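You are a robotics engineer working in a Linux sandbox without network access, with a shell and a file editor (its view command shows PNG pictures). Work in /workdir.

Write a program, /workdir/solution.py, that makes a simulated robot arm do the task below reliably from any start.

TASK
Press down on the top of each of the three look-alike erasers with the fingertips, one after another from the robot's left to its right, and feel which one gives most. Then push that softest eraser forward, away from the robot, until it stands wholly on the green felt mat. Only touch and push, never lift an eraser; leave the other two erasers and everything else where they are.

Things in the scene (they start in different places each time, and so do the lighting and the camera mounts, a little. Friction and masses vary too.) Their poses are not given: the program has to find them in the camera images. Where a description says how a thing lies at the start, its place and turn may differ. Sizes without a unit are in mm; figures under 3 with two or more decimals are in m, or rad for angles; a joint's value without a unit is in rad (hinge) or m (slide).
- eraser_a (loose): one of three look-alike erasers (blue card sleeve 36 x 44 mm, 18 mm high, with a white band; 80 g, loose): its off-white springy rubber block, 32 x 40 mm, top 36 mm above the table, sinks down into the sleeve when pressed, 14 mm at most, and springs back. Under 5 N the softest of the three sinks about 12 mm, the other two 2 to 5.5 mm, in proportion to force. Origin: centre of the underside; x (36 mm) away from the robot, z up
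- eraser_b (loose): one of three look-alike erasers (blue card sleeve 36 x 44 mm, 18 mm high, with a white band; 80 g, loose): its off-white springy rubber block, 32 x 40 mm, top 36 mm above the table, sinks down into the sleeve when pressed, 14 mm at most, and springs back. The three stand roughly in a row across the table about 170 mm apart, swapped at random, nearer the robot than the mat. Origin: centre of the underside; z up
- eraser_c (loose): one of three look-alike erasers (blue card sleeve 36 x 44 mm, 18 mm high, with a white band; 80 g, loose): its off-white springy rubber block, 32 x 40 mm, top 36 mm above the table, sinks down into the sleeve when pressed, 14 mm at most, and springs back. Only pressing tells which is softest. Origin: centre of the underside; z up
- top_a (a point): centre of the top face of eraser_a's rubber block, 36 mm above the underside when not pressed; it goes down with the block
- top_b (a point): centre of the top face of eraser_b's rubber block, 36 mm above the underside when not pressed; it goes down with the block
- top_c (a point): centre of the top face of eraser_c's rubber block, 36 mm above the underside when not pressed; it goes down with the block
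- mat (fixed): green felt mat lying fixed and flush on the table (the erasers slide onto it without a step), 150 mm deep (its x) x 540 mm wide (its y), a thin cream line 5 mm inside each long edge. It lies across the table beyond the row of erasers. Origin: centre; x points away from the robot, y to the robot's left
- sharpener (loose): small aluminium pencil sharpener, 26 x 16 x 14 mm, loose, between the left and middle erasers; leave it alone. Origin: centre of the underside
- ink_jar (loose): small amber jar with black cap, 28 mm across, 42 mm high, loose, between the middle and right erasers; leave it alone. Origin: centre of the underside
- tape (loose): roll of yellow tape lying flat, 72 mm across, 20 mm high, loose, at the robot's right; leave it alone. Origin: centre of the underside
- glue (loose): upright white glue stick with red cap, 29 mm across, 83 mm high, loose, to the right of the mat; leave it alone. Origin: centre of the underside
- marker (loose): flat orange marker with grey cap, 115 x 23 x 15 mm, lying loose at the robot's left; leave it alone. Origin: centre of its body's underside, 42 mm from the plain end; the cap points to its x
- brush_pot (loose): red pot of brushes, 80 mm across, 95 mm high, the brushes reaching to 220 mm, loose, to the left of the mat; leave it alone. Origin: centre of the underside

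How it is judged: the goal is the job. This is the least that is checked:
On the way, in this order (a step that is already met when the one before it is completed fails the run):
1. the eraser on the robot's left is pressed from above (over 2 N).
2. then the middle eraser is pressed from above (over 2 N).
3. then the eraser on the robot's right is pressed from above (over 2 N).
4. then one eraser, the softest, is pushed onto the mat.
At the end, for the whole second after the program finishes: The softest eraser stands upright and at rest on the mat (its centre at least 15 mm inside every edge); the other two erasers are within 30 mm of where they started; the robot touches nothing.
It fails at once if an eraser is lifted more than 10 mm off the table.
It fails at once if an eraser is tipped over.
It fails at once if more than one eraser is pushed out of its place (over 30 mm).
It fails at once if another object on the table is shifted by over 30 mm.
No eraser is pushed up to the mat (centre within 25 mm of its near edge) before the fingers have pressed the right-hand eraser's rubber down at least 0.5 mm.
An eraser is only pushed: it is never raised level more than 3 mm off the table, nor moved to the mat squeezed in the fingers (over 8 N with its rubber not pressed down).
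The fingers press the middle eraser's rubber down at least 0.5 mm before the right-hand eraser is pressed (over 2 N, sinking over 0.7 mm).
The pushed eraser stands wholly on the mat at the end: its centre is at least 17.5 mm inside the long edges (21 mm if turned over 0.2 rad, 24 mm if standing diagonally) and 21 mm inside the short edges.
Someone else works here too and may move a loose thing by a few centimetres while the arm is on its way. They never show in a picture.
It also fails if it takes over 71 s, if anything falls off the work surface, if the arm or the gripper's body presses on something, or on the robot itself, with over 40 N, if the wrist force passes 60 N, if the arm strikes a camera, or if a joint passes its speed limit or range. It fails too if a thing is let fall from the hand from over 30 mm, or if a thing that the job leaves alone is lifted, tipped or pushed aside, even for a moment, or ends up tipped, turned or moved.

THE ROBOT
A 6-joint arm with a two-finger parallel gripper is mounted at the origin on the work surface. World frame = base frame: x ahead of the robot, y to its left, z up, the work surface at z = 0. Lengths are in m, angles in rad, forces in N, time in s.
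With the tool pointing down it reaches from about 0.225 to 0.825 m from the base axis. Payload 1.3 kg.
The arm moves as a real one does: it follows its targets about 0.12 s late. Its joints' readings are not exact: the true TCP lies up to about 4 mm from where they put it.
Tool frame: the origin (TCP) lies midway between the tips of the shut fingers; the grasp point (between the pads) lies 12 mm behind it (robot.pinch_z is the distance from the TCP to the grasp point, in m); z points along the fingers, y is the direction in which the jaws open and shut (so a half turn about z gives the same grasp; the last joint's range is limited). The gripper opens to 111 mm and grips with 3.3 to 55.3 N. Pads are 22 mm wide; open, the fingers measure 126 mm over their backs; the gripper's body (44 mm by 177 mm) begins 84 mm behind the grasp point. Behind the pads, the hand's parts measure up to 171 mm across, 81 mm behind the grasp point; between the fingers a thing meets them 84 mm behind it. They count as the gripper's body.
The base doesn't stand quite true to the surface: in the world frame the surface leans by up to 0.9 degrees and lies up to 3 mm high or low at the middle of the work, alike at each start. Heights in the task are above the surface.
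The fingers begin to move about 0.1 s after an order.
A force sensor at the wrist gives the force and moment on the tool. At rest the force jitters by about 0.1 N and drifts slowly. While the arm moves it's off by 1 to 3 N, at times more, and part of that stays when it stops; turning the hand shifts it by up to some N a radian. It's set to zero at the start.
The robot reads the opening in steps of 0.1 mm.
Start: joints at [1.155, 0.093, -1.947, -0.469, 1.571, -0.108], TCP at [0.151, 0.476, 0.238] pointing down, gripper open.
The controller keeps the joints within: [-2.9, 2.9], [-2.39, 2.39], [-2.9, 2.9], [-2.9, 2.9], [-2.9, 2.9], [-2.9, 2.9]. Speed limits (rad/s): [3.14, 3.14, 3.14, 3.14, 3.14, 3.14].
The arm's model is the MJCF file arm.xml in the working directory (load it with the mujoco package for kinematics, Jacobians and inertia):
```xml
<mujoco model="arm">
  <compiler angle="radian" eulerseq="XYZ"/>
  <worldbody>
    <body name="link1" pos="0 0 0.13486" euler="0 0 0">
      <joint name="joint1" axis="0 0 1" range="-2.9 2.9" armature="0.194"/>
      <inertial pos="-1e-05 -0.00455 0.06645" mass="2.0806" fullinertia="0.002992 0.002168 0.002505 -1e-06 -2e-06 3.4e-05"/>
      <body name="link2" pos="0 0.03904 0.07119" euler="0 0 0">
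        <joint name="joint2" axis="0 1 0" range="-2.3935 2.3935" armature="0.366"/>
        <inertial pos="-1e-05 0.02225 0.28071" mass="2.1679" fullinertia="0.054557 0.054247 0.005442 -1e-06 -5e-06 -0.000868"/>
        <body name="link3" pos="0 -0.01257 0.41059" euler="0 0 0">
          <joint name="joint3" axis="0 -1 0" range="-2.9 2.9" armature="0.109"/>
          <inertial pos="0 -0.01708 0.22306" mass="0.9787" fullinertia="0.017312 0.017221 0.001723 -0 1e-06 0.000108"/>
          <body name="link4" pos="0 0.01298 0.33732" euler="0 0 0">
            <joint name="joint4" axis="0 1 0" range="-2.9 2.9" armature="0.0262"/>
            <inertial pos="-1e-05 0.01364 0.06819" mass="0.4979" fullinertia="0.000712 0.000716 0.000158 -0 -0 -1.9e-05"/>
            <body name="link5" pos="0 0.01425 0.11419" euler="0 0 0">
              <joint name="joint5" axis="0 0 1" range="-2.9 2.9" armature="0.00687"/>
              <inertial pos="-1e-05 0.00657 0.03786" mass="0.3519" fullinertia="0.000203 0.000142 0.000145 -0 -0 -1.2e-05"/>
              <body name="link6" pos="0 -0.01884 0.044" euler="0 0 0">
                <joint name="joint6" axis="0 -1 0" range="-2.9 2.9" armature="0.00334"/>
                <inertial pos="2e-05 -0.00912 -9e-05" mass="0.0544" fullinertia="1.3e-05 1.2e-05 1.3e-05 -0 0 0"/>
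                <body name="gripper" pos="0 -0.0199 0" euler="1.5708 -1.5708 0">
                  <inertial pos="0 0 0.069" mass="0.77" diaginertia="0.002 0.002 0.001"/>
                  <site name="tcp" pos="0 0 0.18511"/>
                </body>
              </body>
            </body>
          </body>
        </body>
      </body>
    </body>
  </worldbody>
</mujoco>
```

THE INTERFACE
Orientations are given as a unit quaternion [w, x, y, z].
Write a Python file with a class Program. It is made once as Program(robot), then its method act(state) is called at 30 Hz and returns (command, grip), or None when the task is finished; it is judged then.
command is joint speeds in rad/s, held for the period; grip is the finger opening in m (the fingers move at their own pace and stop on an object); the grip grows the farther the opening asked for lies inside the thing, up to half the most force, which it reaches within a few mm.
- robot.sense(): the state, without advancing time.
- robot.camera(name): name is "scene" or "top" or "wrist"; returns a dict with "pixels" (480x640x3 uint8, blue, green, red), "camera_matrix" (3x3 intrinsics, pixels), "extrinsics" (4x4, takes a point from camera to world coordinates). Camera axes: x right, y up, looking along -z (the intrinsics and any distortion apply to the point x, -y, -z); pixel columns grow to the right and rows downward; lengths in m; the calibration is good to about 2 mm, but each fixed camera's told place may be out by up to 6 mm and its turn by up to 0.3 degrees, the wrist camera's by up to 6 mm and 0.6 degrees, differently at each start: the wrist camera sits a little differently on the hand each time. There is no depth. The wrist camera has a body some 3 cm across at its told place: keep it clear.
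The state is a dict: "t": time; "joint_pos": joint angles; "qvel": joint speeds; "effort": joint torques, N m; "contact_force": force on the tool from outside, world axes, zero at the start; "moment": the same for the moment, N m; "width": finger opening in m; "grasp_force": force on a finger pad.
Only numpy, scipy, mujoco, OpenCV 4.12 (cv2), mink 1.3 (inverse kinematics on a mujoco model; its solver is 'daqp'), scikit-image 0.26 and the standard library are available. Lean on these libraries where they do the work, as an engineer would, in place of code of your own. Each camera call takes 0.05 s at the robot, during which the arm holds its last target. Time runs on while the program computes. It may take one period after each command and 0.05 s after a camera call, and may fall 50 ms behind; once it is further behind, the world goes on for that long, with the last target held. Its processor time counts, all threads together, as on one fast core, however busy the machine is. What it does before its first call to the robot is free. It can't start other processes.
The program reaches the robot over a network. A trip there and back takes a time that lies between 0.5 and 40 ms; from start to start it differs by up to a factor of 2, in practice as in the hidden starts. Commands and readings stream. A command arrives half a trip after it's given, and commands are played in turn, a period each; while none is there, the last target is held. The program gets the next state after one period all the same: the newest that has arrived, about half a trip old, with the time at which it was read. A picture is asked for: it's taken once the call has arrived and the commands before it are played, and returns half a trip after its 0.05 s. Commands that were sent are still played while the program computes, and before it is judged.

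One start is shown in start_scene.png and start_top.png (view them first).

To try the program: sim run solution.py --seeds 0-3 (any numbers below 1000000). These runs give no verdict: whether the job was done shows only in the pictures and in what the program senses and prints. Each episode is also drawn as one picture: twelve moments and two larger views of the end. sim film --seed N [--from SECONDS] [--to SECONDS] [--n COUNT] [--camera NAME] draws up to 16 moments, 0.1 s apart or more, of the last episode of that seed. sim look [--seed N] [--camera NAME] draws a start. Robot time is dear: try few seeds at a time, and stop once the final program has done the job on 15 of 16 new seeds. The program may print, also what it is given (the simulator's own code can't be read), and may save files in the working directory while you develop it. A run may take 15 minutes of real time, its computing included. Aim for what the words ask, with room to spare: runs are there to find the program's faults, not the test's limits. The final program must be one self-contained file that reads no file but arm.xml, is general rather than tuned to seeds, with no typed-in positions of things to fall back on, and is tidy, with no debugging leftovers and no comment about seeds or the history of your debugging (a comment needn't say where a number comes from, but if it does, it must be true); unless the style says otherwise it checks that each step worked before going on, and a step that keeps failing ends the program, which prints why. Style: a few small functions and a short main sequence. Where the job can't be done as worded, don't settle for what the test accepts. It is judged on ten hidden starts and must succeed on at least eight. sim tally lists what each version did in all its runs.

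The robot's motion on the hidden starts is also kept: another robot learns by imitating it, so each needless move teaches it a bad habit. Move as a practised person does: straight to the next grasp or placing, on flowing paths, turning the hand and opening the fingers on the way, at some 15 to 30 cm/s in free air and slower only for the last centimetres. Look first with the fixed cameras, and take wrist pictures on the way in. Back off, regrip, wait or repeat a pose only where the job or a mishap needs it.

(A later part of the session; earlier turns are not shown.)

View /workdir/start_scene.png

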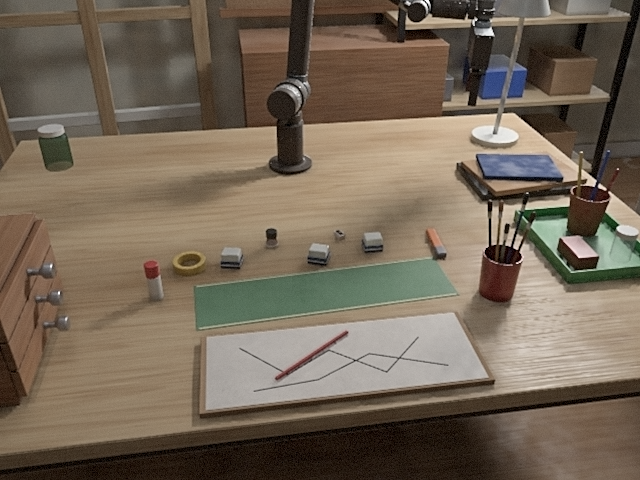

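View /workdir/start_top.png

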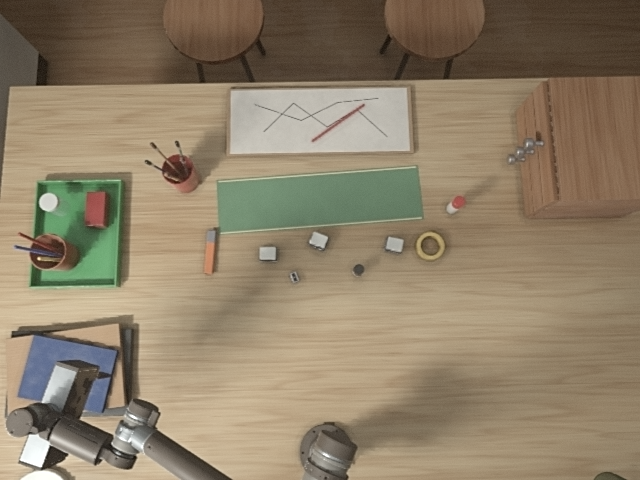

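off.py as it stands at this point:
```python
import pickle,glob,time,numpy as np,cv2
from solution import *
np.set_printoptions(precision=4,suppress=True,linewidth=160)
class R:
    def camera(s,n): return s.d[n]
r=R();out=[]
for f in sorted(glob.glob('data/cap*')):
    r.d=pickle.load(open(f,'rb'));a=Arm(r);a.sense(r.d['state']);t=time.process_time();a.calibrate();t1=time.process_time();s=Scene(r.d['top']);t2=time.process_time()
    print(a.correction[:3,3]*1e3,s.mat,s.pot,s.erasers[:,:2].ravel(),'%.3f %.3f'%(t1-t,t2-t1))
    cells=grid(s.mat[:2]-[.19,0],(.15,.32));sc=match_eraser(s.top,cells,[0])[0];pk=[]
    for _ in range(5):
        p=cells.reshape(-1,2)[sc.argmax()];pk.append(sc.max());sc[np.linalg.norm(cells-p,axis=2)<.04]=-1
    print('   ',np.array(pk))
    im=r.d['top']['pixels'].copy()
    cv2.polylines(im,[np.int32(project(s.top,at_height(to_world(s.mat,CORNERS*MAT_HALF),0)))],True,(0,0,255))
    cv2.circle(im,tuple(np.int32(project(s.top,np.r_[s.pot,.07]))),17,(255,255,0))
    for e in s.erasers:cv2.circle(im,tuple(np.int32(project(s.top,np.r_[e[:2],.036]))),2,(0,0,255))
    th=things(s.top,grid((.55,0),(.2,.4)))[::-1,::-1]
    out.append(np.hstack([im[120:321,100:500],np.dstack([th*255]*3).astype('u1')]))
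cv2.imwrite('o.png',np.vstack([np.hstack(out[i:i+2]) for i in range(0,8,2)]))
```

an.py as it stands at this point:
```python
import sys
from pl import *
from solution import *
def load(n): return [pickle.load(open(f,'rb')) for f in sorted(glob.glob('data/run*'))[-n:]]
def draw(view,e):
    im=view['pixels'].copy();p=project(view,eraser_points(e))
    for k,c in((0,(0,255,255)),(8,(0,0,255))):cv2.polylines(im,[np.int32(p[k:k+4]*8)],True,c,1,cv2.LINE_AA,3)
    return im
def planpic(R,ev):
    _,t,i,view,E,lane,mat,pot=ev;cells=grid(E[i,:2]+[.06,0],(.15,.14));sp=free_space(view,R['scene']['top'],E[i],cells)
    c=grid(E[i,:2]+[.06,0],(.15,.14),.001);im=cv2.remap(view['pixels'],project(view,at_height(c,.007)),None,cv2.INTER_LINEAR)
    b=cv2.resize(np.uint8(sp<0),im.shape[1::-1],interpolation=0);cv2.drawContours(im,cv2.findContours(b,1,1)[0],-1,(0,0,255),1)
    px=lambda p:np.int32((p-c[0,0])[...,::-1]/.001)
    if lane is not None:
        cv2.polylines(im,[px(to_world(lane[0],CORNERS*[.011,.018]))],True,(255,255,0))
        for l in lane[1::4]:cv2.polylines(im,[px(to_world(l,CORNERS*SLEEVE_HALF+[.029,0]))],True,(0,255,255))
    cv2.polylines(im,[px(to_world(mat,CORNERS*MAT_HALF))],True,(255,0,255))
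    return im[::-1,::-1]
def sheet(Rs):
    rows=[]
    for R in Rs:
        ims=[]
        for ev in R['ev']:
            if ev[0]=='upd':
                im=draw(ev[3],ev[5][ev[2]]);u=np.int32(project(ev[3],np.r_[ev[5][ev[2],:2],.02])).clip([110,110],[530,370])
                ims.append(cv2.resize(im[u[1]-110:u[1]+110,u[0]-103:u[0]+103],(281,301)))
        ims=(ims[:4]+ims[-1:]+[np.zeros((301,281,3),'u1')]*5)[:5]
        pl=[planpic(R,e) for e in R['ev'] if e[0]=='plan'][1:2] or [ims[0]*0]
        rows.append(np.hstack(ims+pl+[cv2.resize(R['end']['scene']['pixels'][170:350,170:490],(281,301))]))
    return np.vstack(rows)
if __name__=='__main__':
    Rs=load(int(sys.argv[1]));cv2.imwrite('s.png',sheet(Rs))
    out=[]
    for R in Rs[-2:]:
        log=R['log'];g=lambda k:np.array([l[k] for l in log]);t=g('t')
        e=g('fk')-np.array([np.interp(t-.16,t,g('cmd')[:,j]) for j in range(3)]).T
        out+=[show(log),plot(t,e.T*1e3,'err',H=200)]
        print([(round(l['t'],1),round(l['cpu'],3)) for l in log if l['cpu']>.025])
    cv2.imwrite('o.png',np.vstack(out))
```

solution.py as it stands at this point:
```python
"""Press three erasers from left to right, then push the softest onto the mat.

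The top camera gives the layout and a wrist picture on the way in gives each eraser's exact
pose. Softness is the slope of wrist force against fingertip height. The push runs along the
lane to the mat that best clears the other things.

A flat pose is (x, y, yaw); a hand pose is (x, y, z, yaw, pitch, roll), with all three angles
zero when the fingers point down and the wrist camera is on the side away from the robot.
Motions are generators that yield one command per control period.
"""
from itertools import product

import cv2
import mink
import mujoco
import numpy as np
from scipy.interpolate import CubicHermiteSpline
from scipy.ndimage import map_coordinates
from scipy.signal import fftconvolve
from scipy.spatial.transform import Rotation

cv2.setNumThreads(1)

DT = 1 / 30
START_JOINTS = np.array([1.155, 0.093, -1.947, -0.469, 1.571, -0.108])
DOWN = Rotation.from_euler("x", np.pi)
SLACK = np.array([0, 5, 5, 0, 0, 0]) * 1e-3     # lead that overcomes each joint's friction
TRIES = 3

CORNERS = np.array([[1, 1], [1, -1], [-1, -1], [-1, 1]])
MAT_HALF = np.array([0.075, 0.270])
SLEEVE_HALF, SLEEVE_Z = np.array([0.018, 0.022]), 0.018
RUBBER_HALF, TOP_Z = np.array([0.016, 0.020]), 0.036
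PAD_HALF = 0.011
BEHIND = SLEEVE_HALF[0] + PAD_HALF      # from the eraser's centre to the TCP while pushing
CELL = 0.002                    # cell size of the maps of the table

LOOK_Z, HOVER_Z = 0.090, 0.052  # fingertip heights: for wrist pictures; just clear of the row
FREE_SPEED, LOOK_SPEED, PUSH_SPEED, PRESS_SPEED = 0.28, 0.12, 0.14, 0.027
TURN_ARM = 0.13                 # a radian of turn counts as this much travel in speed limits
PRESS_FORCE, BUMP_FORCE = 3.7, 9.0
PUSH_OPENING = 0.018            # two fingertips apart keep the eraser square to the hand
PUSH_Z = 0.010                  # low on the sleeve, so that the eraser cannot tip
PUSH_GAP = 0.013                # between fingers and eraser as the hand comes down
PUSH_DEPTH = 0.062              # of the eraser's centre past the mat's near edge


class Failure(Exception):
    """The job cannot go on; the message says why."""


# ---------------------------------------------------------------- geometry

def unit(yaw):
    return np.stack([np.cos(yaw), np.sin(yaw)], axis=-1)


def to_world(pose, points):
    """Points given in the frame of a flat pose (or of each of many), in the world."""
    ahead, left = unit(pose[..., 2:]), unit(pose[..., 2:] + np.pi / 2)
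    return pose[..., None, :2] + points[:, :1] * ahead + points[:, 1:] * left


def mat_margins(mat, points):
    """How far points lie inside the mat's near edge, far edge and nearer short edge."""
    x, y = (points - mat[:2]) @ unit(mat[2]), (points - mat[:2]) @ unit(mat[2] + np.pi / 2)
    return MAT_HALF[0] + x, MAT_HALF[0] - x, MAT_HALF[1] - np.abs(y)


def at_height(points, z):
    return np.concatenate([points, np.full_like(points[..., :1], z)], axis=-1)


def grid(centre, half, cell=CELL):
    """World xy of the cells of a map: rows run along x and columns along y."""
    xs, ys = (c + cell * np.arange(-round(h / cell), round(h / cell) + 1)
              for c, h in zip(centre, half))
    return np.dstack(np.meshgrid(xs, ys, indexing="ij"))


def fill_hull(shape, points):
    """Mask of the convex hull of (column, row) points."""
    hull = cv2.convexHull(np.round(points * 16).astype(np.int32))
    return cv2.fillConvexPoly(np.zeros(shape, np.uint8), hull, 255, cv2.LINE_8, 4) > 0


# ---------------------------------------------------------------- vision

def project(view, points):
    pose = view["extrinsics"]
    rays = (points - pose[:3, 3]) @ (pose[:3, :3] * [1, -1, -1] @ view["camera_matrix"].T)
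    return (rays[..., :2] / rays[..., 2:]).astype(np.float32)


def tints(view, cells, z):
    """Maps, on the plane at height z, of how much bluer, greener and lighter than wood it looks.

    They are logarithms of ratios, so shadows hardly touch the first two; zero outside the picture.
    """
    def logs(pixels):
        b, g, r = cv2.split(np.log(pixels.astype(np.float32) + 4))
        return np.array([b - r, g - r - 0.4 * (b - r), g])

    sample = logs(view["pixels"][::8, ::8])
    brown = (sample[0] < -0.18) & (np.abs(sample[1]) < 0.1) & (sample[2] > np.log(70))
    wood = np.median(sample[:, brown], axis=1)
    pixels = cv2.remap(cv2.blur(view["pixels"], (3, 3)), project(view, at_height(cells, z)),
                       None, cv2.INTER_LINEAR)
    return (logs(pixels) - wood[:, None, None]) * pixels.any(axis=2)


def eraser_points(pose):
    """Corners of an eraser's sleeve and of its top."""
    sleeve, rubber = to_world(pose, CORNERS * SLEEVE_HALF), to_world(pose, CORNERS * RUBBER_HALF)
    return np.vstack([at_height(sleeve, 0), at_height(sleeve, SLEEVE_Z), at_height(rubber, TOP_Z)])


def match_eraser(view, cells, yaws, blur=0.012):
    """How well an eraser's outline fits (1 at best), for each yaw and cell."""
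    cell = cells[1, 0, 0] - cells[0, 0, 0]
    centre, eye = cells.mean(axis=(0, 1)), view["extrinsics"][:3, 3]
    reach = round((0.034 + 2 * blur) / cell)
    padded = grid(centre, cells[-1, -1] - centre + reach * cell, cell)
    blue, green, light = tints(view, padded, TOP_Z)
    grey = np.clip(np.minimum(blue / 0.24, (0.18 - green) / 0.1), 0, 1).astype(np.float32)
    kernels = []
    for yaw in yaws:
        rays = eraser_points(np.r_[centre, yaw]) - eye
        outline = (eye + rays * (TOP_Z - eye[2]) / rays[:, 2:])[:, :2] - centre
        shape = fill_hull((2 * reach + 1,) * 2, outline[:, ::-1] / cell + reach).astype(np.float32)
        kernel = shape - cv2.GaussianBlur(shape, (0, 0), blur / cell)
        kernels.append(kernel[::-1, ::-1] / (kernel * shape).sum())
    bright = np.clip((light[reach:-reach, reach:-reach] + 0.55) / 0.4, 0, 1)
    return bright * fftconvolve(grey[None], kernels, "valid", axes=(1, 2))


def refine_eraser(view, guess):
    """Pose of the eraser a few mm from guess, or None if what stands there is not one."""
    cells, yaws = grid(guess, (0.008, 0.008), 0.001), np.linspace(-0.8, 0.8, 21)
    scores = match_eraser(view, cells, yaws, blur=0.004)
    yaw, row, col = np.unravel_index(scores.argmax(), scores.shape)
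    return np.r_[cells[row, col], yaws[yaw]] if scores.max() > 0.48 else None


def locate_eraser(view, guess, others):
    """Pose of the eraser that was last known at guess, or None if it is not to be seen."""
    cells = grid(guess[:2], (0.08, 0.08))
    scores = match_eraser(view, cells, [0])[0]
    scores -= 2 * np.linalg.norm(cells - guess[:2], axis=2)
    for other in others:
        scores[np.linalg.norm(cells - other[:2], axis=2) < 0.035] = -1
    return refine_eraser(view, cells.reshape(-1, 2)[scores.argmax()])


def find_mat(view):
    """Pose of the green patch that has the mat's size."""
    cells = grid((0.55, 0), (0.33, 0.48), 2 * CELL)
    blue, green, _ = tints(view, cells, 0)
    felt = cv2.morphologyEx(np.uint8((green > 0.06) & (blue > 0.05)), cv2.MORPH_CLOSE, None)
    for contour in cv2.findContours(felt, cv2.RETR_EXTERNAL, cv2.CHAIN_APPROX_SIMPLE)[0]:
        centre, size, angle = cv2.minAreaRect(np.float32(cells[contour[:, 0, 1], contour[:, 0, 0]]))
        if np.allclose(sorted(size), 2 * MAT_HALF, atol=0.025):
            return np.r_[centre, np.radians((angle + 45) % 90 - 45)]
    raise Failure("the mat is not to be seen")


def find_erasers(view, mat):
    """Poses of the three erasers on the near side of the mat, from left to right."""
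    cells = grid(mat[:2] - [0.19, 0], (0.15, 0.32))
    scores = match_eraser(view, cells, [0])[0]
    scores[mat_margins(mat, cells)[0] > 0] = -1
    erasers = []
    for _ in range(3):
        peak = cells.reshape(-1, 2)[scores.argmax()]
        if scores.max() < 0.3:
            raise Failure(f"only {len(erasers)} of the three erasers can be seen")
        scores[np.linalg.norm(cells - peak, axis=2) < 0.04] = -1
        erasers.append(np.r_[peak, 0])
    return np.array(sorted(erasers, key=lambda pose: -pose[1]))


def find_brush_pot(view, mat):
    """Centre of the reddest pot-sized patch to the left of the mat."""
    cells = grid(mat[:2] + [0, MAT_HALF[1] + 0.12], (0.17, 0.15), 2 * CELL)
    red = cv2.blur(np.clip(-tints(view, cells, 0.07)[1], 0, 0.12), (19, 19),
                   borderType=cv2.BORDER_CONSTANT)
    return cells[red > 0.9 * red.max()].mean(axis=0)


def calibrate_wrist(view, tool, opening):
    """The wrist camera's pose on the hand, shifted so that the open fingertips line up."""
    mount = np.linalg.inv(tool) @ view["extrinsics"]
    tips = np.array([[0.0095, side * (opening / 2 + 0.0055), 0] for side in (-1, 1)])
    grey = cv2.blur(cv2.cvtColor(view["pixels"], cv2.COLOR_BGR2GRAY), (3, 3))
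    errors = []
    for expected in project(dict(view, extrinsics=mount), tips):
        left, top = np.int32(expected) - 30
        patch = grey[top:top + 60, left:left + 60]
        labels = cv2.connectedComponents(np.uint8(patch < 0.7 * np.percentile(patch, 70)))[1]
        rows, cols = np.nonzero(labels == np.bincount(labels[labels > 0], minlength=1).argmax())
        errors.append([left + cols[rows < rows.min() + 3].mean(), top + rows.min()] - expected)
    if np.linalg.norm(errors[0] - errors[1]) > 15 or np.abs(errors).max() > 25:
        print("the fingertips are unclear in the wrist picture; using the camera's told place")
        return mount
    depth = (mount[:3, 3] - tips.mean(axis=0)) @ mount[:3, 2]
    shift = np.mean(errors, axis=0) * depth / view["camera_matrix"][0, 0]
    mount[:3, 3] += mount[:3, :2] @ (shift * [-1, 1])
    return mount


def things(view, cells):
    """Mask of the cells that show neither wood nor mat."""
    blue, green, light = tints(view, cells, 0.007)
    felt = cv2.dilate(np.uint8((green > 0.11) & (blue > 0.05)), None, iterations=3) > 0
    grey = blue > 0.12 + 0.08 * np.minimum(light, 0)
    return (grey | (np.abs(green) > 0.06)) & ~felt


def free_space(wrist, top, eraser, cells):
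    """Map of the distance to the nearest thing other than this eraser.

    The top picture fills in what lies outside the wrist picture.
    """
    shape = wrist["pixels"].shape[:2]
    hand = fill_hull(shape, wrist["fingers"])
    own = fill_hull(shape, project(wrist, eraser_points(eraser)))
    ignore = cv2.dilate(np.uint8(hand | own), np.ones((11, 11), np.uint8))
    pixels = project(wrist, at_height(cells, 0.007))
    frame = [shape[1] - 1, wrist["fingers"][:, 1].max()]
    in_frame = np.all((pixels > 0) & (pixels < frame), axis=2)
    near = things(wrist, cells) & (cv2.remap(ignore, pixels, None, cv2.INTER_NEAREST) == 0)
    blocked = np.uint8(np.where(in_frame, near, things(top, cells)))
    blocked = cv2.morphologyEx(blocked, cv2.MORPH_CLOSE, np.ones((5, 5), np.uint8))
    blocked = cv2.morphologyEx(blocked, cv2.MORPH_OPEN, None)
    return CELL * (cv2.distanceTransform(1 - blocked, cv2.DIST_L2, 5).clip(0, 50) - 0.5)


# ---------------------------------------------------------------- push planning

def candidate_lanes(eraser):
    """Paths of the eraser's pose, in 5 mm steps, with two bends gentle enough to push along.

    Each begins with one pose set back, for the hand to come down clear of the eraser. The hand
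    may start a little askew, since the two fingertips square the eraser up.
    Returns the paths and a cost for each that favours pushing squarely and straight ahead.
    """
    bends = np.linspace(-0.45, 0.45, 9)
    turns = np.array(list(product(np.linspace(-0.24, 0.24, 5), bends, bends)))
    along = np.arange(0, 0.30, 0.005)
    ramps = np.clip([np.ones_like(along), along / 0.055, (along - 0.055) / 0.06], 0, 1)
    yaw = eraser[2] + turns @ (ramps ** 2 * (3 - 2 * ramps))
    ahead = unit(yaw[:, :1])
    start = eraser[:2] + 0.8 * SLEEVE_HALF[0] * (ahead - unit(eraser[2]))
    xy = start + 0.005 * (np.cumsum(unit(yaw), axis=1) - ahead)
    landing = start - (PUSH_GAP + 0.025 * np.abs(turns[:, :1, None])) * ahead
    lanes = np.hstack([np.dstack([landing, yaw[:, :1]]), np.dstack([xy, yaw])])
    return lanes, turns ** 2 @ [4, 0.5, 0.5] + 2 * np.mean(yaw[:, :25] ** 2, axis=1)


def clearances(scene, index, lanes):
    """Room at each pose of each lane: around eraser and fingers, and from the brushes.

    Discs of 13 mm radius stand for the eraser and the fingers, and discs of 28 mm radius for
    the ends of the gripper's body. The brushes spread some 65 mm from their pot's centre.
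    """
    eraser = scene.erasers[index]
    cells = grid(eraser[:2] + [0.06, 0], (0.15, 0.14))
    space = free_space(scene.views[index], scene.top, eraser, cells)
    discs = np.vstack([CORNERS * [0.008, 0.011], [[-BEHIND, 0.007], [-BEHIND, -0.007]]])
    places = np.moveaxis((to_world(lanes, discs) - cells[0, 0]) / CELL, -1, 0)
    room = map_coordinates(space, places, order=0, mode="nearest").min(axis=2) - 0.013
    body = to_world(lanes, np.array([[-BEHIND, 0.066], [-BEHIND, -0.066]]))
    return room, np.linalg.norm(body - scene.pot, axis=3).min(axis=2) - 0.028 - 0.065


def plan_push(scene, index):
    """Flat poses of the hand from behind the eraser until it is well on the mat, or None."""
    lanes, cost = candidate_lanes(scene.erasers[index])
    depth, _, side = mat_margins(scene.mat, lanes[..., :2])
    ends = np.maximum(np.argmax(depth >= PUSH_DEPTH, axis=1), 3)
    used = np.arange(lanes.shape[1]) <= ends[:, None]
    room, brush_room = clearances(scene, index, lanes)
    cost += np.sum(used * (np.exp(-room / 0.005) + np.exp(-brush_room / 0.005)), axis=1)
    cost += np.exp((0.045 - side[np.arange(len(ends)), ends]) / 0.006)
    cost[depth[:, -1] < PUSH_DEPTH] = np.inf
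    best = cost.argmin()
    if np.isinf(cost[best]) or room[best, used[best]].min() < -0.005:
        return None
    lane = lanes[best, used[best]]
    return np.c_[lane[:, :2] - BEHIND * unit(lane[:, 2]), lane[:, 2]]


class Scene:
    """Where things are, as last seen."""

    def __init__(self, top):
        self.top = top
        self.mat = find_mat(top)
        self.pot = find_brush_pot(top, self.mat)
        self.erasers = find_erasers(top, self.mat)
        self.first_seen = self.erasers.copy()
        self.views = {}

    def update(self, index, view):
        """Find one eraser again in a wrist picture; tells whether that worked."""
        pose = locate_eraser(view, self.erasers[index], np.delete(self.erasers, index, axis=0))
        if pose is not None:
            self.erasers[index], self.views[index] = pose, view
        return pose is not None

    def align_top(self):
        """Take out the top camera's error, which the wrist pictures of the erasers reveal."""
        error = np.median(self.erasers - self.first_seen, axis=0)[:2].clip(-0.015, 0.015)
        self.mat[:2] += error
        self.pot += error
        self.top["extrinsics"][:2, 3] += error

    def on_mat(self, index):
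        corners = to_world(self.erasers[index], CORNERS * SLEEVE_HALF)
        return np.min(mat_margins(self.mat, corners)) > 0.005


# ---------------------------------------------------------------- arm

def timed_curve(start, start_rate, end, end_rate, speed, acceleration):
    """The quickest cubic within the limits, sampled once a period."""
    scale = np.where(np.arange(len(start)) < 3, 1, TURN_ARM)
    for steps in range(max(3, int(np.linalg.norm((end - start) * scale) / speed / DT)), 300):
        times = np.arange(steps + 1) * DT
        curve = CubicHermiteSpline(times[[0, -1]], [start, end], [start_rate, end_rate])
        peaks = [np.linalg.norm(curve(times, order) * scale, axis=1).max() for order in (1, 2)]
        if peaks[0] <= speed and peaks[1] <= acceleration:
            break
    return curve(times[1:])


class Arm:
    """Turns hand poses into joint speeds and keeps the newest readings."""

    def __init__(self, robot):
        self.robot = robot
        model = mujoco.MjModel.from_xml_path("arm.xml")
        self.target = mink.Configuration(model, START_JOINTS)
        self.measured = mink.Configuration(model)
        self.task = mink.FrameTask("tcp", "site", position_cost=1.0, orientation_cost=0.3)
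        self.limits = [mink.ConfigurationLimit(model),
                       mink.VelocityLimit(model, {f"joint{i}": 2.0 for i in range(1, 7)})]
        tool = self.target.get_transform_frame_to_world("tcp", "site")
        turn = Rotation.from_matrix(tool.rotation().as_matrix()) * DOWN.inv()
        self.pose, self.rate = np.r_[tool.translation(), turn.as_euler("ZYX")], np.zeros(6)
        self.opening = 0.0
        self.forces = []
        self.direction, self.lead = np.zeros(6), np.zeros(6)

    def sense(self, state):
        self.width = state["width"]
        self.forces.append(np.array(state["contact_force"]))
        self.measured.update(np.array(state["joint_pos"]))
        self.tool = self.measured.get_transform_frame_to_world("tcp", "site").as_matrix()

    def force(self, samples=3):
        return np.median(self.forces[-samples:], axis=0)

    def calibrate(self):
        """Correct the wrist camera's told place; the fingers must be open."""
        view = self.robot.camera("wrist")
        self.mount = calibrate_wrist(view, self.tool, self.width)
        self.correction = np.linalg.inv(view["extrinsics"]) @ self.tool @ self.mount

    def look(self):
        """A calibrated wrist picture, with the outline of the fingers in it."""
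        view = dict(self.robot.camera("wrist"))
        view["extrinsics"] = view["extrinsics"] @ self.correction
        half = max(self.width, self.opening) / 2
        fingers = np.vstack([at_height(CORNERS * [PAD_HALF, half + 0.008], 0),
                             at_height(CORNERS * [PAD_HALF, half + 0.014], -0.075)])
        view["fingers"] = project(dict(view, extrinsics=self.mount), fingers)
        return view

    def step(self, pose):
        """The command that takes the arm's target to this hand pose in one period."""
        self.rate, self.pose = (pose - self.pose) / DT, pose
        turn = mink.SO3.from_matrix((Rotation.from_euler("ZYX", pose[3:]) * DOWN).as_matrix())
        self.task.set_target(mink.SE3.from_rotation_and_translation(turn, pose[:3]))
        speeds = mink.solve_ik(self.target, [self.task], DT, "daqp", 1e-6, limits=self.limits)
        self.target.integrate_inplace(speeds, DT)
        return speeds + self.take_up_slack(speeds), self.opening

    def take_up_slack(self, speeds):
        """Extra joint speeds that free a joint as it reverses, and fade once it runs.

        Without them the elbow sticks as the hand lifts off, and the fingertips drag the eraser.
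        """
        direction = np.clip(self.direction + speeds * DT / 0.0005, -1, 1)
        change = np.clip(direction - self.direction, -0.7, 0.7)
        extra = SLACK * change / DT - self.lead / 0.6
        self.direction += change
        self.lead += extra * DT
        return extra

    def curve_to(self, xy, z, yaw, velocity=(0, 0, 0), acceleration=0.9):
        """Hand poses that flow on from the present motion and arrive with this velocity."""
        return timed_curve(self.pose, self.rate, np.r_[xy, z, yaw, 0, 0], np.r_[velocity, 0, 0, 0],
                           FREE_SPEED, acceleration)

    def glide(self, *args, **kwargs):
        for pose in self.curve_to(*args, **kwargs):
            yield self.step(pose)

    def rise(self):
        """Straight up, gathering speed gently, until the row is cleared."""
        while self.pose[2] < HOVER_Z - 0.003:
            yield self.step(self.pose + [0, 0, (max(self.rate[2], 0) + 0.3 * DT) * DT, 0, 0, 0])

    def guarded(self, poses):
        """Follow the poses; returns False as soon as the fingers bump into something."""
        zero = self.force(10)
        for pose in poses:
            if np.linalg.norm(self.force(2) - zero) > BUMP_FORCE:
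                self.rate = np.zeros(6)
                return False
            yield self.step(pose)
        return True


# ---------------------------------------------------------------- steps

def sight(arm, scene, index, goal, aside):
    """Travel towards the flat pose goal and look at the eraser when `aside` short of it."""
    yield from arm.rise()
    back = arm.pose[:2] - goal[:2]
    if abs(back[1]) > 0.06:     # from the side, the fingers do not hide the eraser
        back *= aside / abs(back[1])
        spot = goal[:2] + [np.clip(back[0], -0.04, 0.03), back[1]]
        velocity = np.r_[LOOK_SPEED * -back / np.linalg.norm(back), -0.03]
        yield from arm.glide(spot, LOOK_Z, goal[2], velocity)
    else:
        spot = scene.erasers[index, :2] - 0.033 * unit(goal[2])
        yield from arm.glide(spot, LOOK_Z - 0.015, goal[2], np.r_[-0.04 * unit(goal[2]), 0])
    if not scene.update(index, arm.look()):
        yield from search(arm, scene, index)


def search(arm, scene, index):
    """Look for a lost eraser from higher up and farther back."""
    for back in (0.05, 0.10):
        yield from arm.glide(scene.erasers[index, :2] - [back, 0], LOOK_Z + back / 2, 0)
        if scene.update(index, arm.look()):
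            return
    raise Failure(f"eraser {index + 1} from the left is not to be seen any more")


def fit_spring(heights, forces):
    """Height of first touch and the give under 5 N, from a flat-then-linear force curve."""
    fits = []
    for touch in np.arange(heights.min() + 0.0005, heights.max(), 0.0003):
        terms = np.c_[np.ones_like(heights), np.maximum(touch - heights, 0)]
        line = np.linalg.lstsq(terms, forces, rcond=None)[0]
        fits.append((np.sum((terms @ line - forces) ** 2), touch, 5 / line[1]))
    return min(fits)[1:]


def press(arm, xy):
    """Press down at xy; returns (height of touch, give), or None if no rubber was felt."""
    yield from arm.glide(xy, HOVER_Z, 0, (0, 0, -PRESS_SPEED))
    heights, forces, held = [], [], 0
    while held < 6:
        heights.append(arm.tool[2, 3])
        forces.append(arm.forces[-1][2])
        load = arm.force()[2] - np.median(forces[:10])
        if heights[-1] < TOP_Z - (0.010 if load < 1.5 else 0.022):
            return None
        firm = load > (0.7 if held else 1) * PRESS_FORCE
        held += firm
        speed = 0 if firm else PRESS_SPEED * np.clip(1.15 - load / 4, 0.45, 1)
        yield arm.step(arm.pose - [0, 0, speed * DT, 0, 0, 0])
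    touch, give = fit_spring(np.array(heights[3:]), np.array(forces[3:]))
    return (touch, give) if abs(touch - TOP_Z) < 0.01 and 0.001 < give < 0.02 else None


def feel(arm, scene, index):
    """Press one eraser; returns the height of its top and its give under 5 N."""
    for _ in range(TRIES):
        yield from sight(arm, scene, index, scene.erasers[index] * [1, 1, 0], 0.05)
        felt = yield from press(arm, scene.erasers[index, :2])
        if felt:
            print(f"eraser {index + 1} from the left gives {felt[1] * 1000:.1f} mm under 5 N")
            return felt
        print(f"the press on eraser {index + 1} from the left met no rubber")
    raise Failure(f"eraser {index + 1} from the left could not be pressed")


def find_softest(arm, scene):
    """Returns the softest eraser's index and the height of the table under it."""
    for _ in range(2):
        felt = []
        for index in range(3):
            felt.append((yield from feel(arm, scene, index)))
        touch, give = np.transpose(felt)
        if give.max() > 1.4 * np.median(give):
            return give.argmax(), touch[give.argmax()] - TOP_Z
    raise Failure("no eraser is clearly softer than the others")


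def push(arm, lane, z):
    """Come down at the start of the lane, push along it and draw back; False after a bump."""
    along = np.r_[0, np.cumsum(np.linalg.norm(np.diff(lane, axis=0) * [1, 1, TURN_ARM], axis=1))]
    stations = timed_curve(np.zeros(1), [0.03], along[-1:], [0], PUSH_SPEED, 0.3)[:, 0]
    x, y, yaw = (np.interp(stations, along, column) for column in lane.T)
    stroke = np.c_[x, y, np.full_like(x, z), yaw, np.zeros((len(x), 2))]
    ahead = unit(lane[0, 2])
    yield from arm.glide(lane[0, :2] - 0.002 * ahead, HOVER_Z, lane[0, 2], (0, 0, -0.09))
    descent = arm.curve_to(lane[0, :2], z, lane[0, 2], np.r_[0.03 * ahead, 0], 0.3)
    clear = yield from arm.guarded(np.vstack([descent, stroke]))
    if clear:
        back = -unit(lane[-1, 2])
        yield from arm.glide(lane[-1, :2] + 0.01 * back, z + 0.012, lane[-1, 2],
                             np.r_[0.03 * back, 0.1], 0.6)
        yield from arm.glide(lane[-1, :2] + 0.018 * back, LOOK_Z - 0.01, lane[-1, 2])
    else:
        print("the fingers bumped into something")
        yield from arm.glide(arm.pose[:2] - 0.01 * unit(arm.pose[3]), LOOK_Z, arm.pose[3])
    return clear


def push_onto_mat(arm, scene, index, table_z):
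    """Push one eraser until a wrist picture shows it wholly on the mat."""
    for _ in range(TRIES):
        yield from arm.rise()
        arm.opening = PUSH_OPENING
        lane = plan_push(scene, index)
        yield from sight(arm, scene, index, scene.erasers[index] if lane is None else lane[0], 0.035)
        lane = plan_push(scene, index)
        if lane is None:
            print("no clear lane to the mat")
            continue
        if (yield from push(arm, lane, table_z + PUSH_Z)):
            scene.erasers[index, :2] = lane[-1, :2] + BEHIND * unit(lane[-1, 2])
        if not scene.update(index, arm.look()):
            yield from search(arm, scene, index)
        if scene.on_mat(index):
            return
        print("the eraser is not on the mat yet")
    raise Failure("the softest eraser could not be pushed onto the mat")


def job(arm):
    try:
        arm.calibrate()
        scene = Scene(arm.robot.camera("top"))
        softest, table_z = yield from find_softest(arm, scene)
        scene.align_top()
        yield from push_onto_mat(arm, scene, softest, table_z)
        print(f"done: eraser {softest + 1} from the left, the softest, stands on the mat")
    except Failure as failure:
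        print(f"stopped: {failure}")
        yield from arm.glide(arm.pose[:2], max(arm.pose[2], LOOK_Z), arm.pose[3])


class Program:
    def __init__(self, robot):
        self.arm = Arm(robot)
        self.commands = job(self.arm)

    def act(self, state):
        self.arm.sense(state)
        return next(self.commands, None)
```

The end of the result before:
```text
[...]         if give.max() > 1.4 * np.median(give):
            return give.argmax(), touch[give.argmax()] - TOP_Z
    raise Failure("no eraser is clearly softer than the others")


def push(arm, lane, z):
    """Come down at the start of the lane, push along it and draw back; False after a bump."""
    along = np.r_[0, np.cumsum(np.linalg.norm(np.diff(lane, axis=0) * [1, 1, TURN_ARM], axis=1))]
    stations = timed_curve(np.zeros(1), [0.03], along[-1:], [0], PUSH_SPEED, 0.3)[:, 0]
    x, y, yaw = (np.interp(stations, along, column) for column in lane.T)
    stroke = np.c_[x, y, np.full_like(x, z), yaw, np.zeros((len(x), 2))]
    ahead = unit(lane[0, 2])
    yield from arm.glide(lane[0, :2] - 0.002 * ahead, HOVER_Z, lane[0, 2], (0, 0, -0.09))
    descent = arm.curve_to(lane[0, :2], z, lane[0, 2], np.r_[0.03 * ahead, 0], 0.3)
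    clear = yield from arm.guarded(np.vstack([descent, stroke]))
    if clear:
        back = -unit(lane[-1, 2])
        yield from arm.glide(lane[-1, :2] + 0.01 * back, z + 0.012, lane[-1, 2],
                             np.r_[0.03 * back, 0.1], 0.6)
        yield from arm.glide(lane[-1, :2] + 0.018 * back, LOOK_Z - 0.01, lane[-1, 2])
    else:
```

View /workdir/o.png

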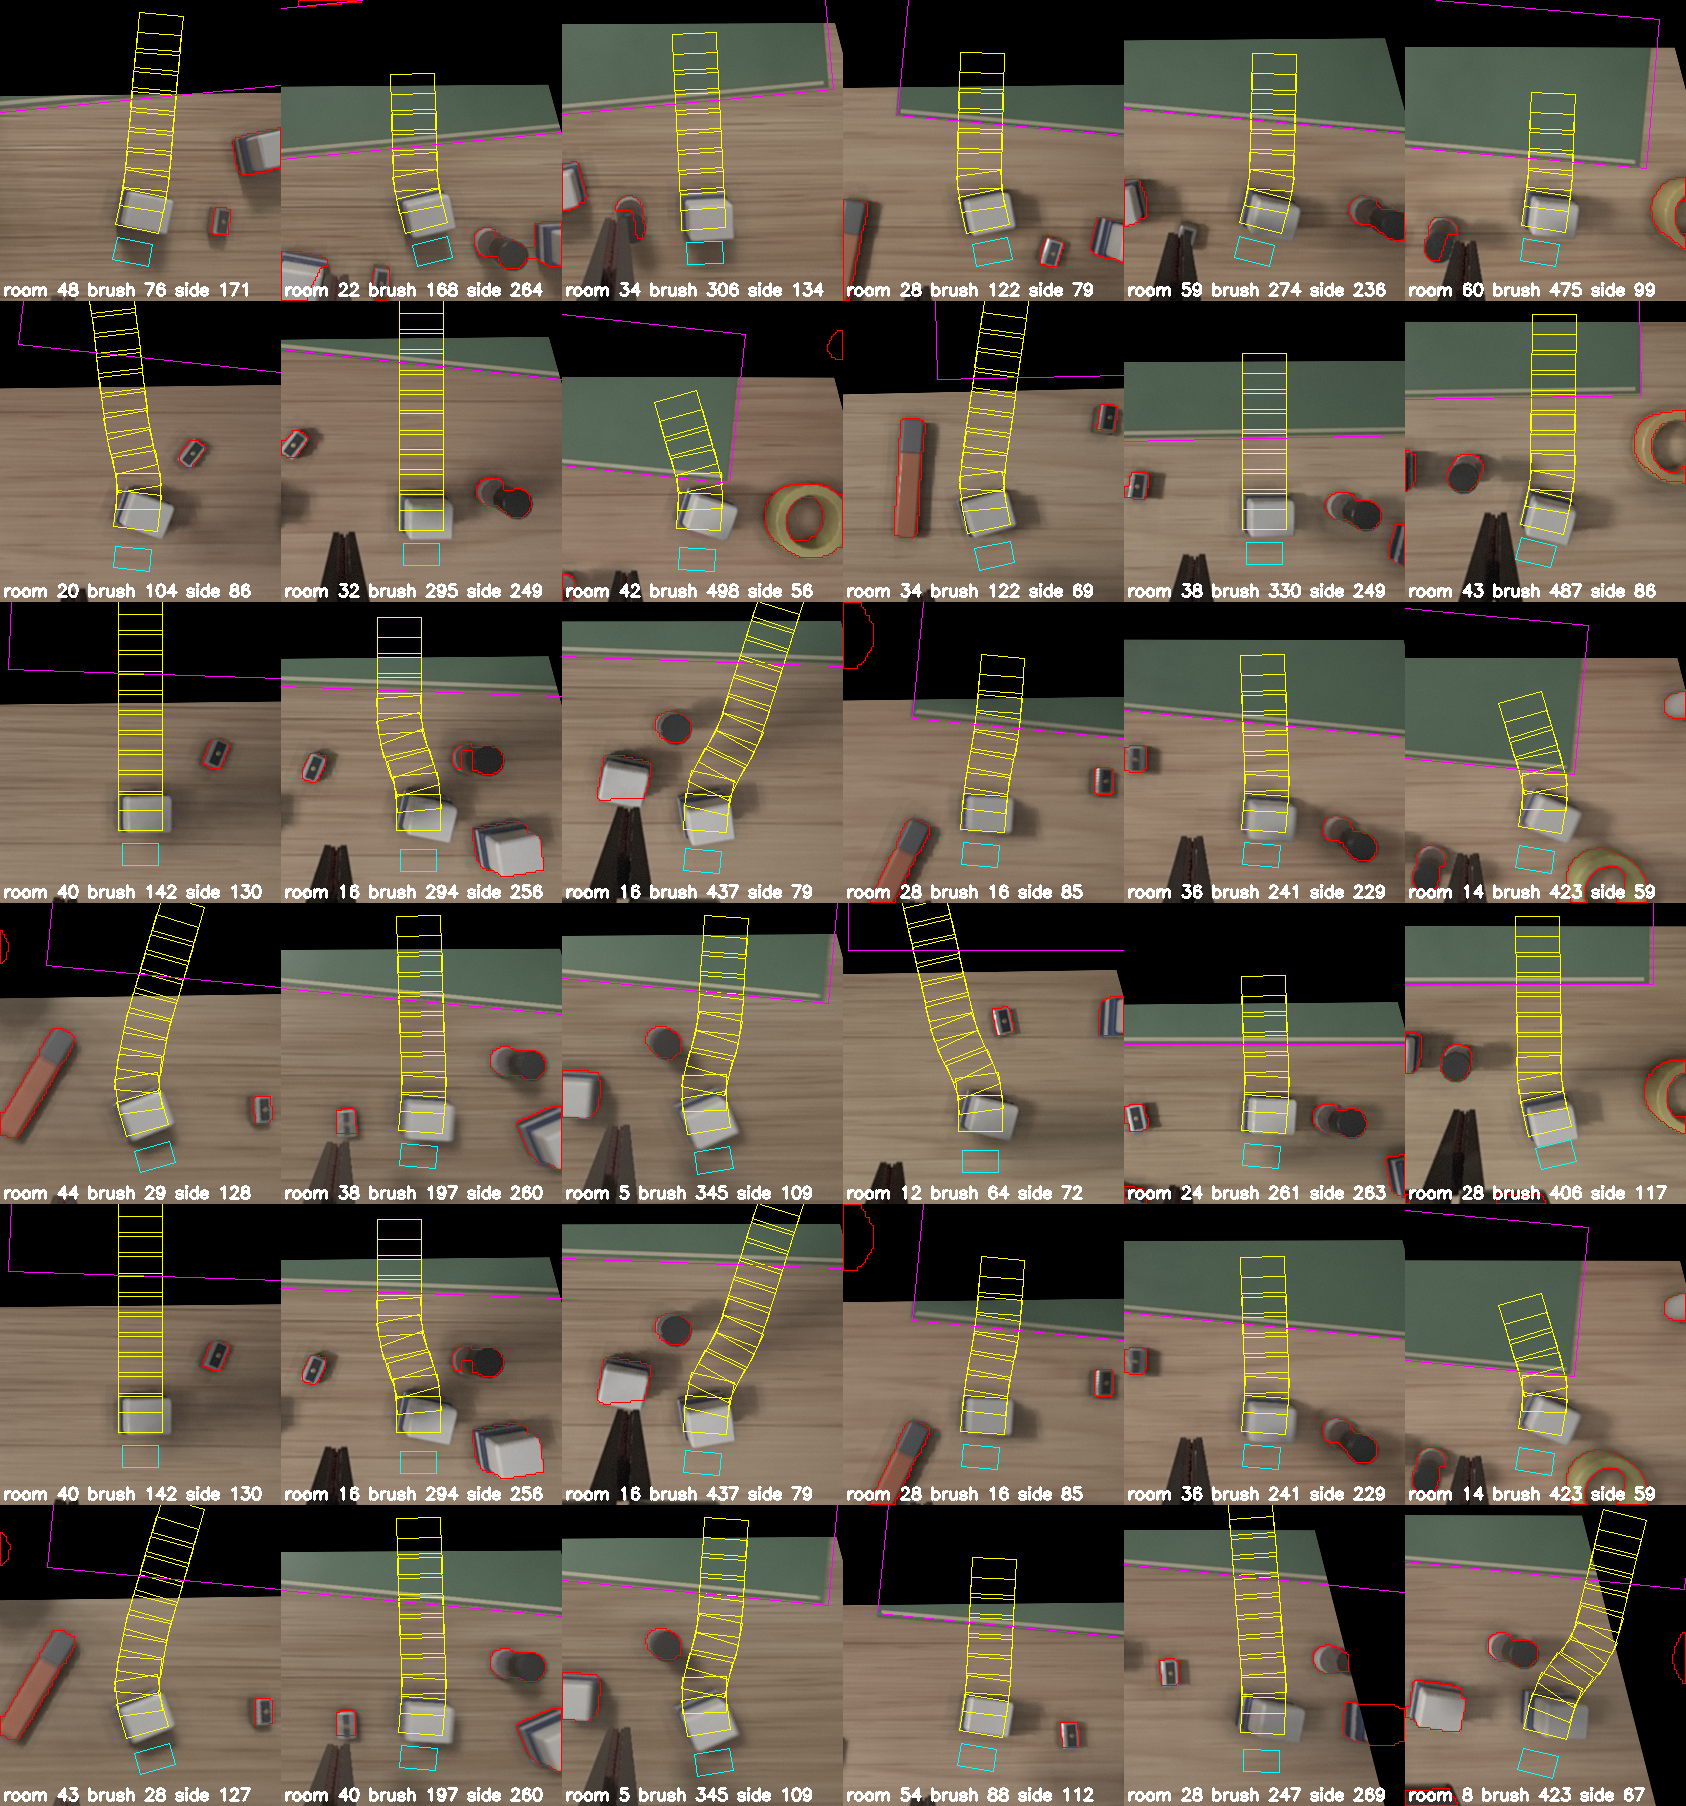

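```bash
cd /workdir; python - <<'E'
from an import *
np.set_printoptions(precision=2,suppress=True,linewidth=200)
for R in load(12)[:8]+load(1):
    mat=R['scene']['mat'];g=[];w=[]
    for v in [R['scene']['top']]+[e[3] for e in R['ev'] if e[0]=='upd'][:4]:
        c=grid((.55,0),(.2,.35));b,gr,l=tints(v,c,0);u=project(v,at_height(c,0));ok=(u>5).all(2)&(u<[635,280 if 'fingers' in v else 470]).all(2)
        m=np.min(mat_margins(mat,c),axis=0);on=ok&(m>.02)
        th=cv2.dilate(cv2.morphologyEx(np.uint8((b>.2)|(abs(gr)>.08)),cv2.MORPH_OPEN,None),None,iterations=8)>0
        wood=ok&(m<-.01)&~th&(c[...,0]<.6)
        g.append(np.percentile(cv2.blur(gr,(5,5))[on],.5) if on.sum()>100 else np.nan);w.append(np.percentile(cv2.blur(b,(3,3))[wood],99.8))
    print('mat green min',np.array(g),'wood blue max',np.array(w))
E
```

```text
mat green min [0.18  nan 0.14 0.13 0.13] wood blue max [0.05 0.04 0.18 0.05 0.05]
mat green min [0.21 0.16 0.16 0.11 0.12] wood blue max [0.06 0.05 0.07 0.07 0.16]
mat green min [0.23  nan 0.17 0.16  nan] wood blue max [0.07 0.05 0.14 0.04 0.13]
mat green min [0.21  nan 0.1  0.11 0.12] wood blue max [0.07 0.03 0.18 0.05 0.07]
mat green min [0.19  nan 0.16 0.19  nan] wood blue max [0.16 0.07 0.12 0.1  0.13]
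mat green min [0.22 0.16 0.1  0.1  0.17] wood blue max [0.07 0.04 0.16 0.08 0.05]
mat green min [0.13  nan 0.09 0.1  0.17] wood blue max [0.15 0.05 0.06 0.09 0.06]
mat green min [0.18  nan 0.14 0.14 0.14] wood blue max [0.13 0.04 0.14 0.06 0.06]
mat green min [0.2  0.15 0.15 0.14  nan] wood blue max [0.07 0.03 0.11 0.15 0.08]
```

```bash
cd /workdir; python - <<'E'
s=open('solution.py').read()
def rep(a,b):
    global s
    assert s.count(a)==1,a
    s=s.replace(a,b)
rep("def free_space(wrist, top, eraser, cells):","def free_space(wrist, top, mat, eraser, cells):")
rep("    blocked = np.uint8(np.where(in_frame, near, things(top, cells)))\n","    off_mat = np.min(mat_margins(mat, cells), axis=0) < 0\n    blocked = np.uint8(np.where(in_frame, near, things(top, cells)) & off_mat)\n")
rep("scene.top, eraser, cells)","scene.top, scene.mat, eraser, cells)")
rep("        yield from sight(arm, scene, index, scene.erasers[index] if lane is None else lane[0], 0.035)","        goal = scene.erasers[index] if lane is None else lane[0]\n        yield from sight(arm, scene, index, goal, 0.035)")
rep("(0.18 - green) / 0.1)","(0.15 - green) / 0.08)")
open('solution.py','w').write(s)
E
sed -i "s/R\['scene'\]\['top'\],E\[i\]/R['scene']['top'],mat,E[i]/" an.py
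python - <<'E'
from an import *
np.set_printoptions(precision=2,suppress=True,linewidth=200)
rows=[]
for R in load(12)[:8]+load(1):
    ups=[e for e in R['ev'] if e[0]=='upd' and e[6]];mat=R['scene']['mat'];ims=[]
    print(np.array([match_eraser(e[3],grid(e[5][e[2],:2],(.004,.004),.001),e[5][e[2],2]+np.array([-.08,0,.08]),.004).max() for e in ups]),
      'eraser green',np.array([tints(e[3],grid(e[5][e[2],:2],(.01,.01)),.036)[1].mean() for e in ups]))
    for e in ups[:4]:
        v=e[3];c=grid(e[5][e[2],:2]+[.02,0],(.1,.2));im=cv2.remap(v['pixels'],project(v,at_height(c,.007)),None,1)
        sp=free_space(v,R['scene']['top'],mat,e[5][e[2]],c);im=cv2.resize(im,None,fx=2,fy=2);b=cv2.resize(np.uint8(sp<0),None,fx=2,fy=2,interpolation=0)
        cv2.drawContours(im,cv2.findContours(b,1,1)[0],-1,(0,0,255),1);ims.append(im[::-1,::-1])
    rows.append(np.hstack(ims))
cv2.imwrite('o.png',np.vstack(rows))
E
python off.py 2>&1 >/tmp/x; grep '^  ' /tmp/x; python - <<'E'
E
```

```text
[0.67 0.64 0.66 0.72 0.79] eraser green [0.02 0.02 0.02 0.02 0.02]
[0.76 0.64 0.6  0.64 0.82] eraser green [0.02 0.02 0.02 0.02 0.02]
[0.74 0.63 0.73 0.63 0.75] eraser green [0.04 0.04 0.04 0.04 0.04]
[0.72 0.65 0.63 0.63 0.86] eraser green [0.02 0.02 0.02 0.02 0.02]
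[0.77 0.73 0.64 0.67 0.8 ] eraser green [0.02 0.02 0.02 0.02 0.02]
[0.68 0.63 0.63 0.58 0.81] eraser green [0.03 0.03 0.03 0.03 0.03]
[0.7  0.69 0.71 0.6  0.77] eraser green [0.02 0.02 0.02 0.02 0.02]
[0.68 0.73 0.59 0.64 0.84] eraser green [0.01 0.01 0.01 0.01 0.01]
[0.7  0.52 0.61 0.52 0.57 0.57 0.57 0.65 0.62 0.8 ] eraser green [0.03 0.03 0.02 0.02 0.02 0.02 0.02 0.02 0.02 0.03]
    [0.7356 0.6899 0.6833 0.1943 0.1674]
    [0.6251 0.6235 0.5439 0.3023 0.1827]
    [0.6876 0.5934 0.5847 0.216  0.185 ]
    [0.7083 0.6745 0.6731 0.3242 0.1891]
    [0.6597 0.6026 0.5997 0.2557 0.2037]
    [0.5661 0.5537 0.5418 0.2506 0.1867]
    [0.7117 0.6651 0.6577 0.15   0.1338]
    [0.7036 0.6965 0.6199 0.2834 0.2285]
```

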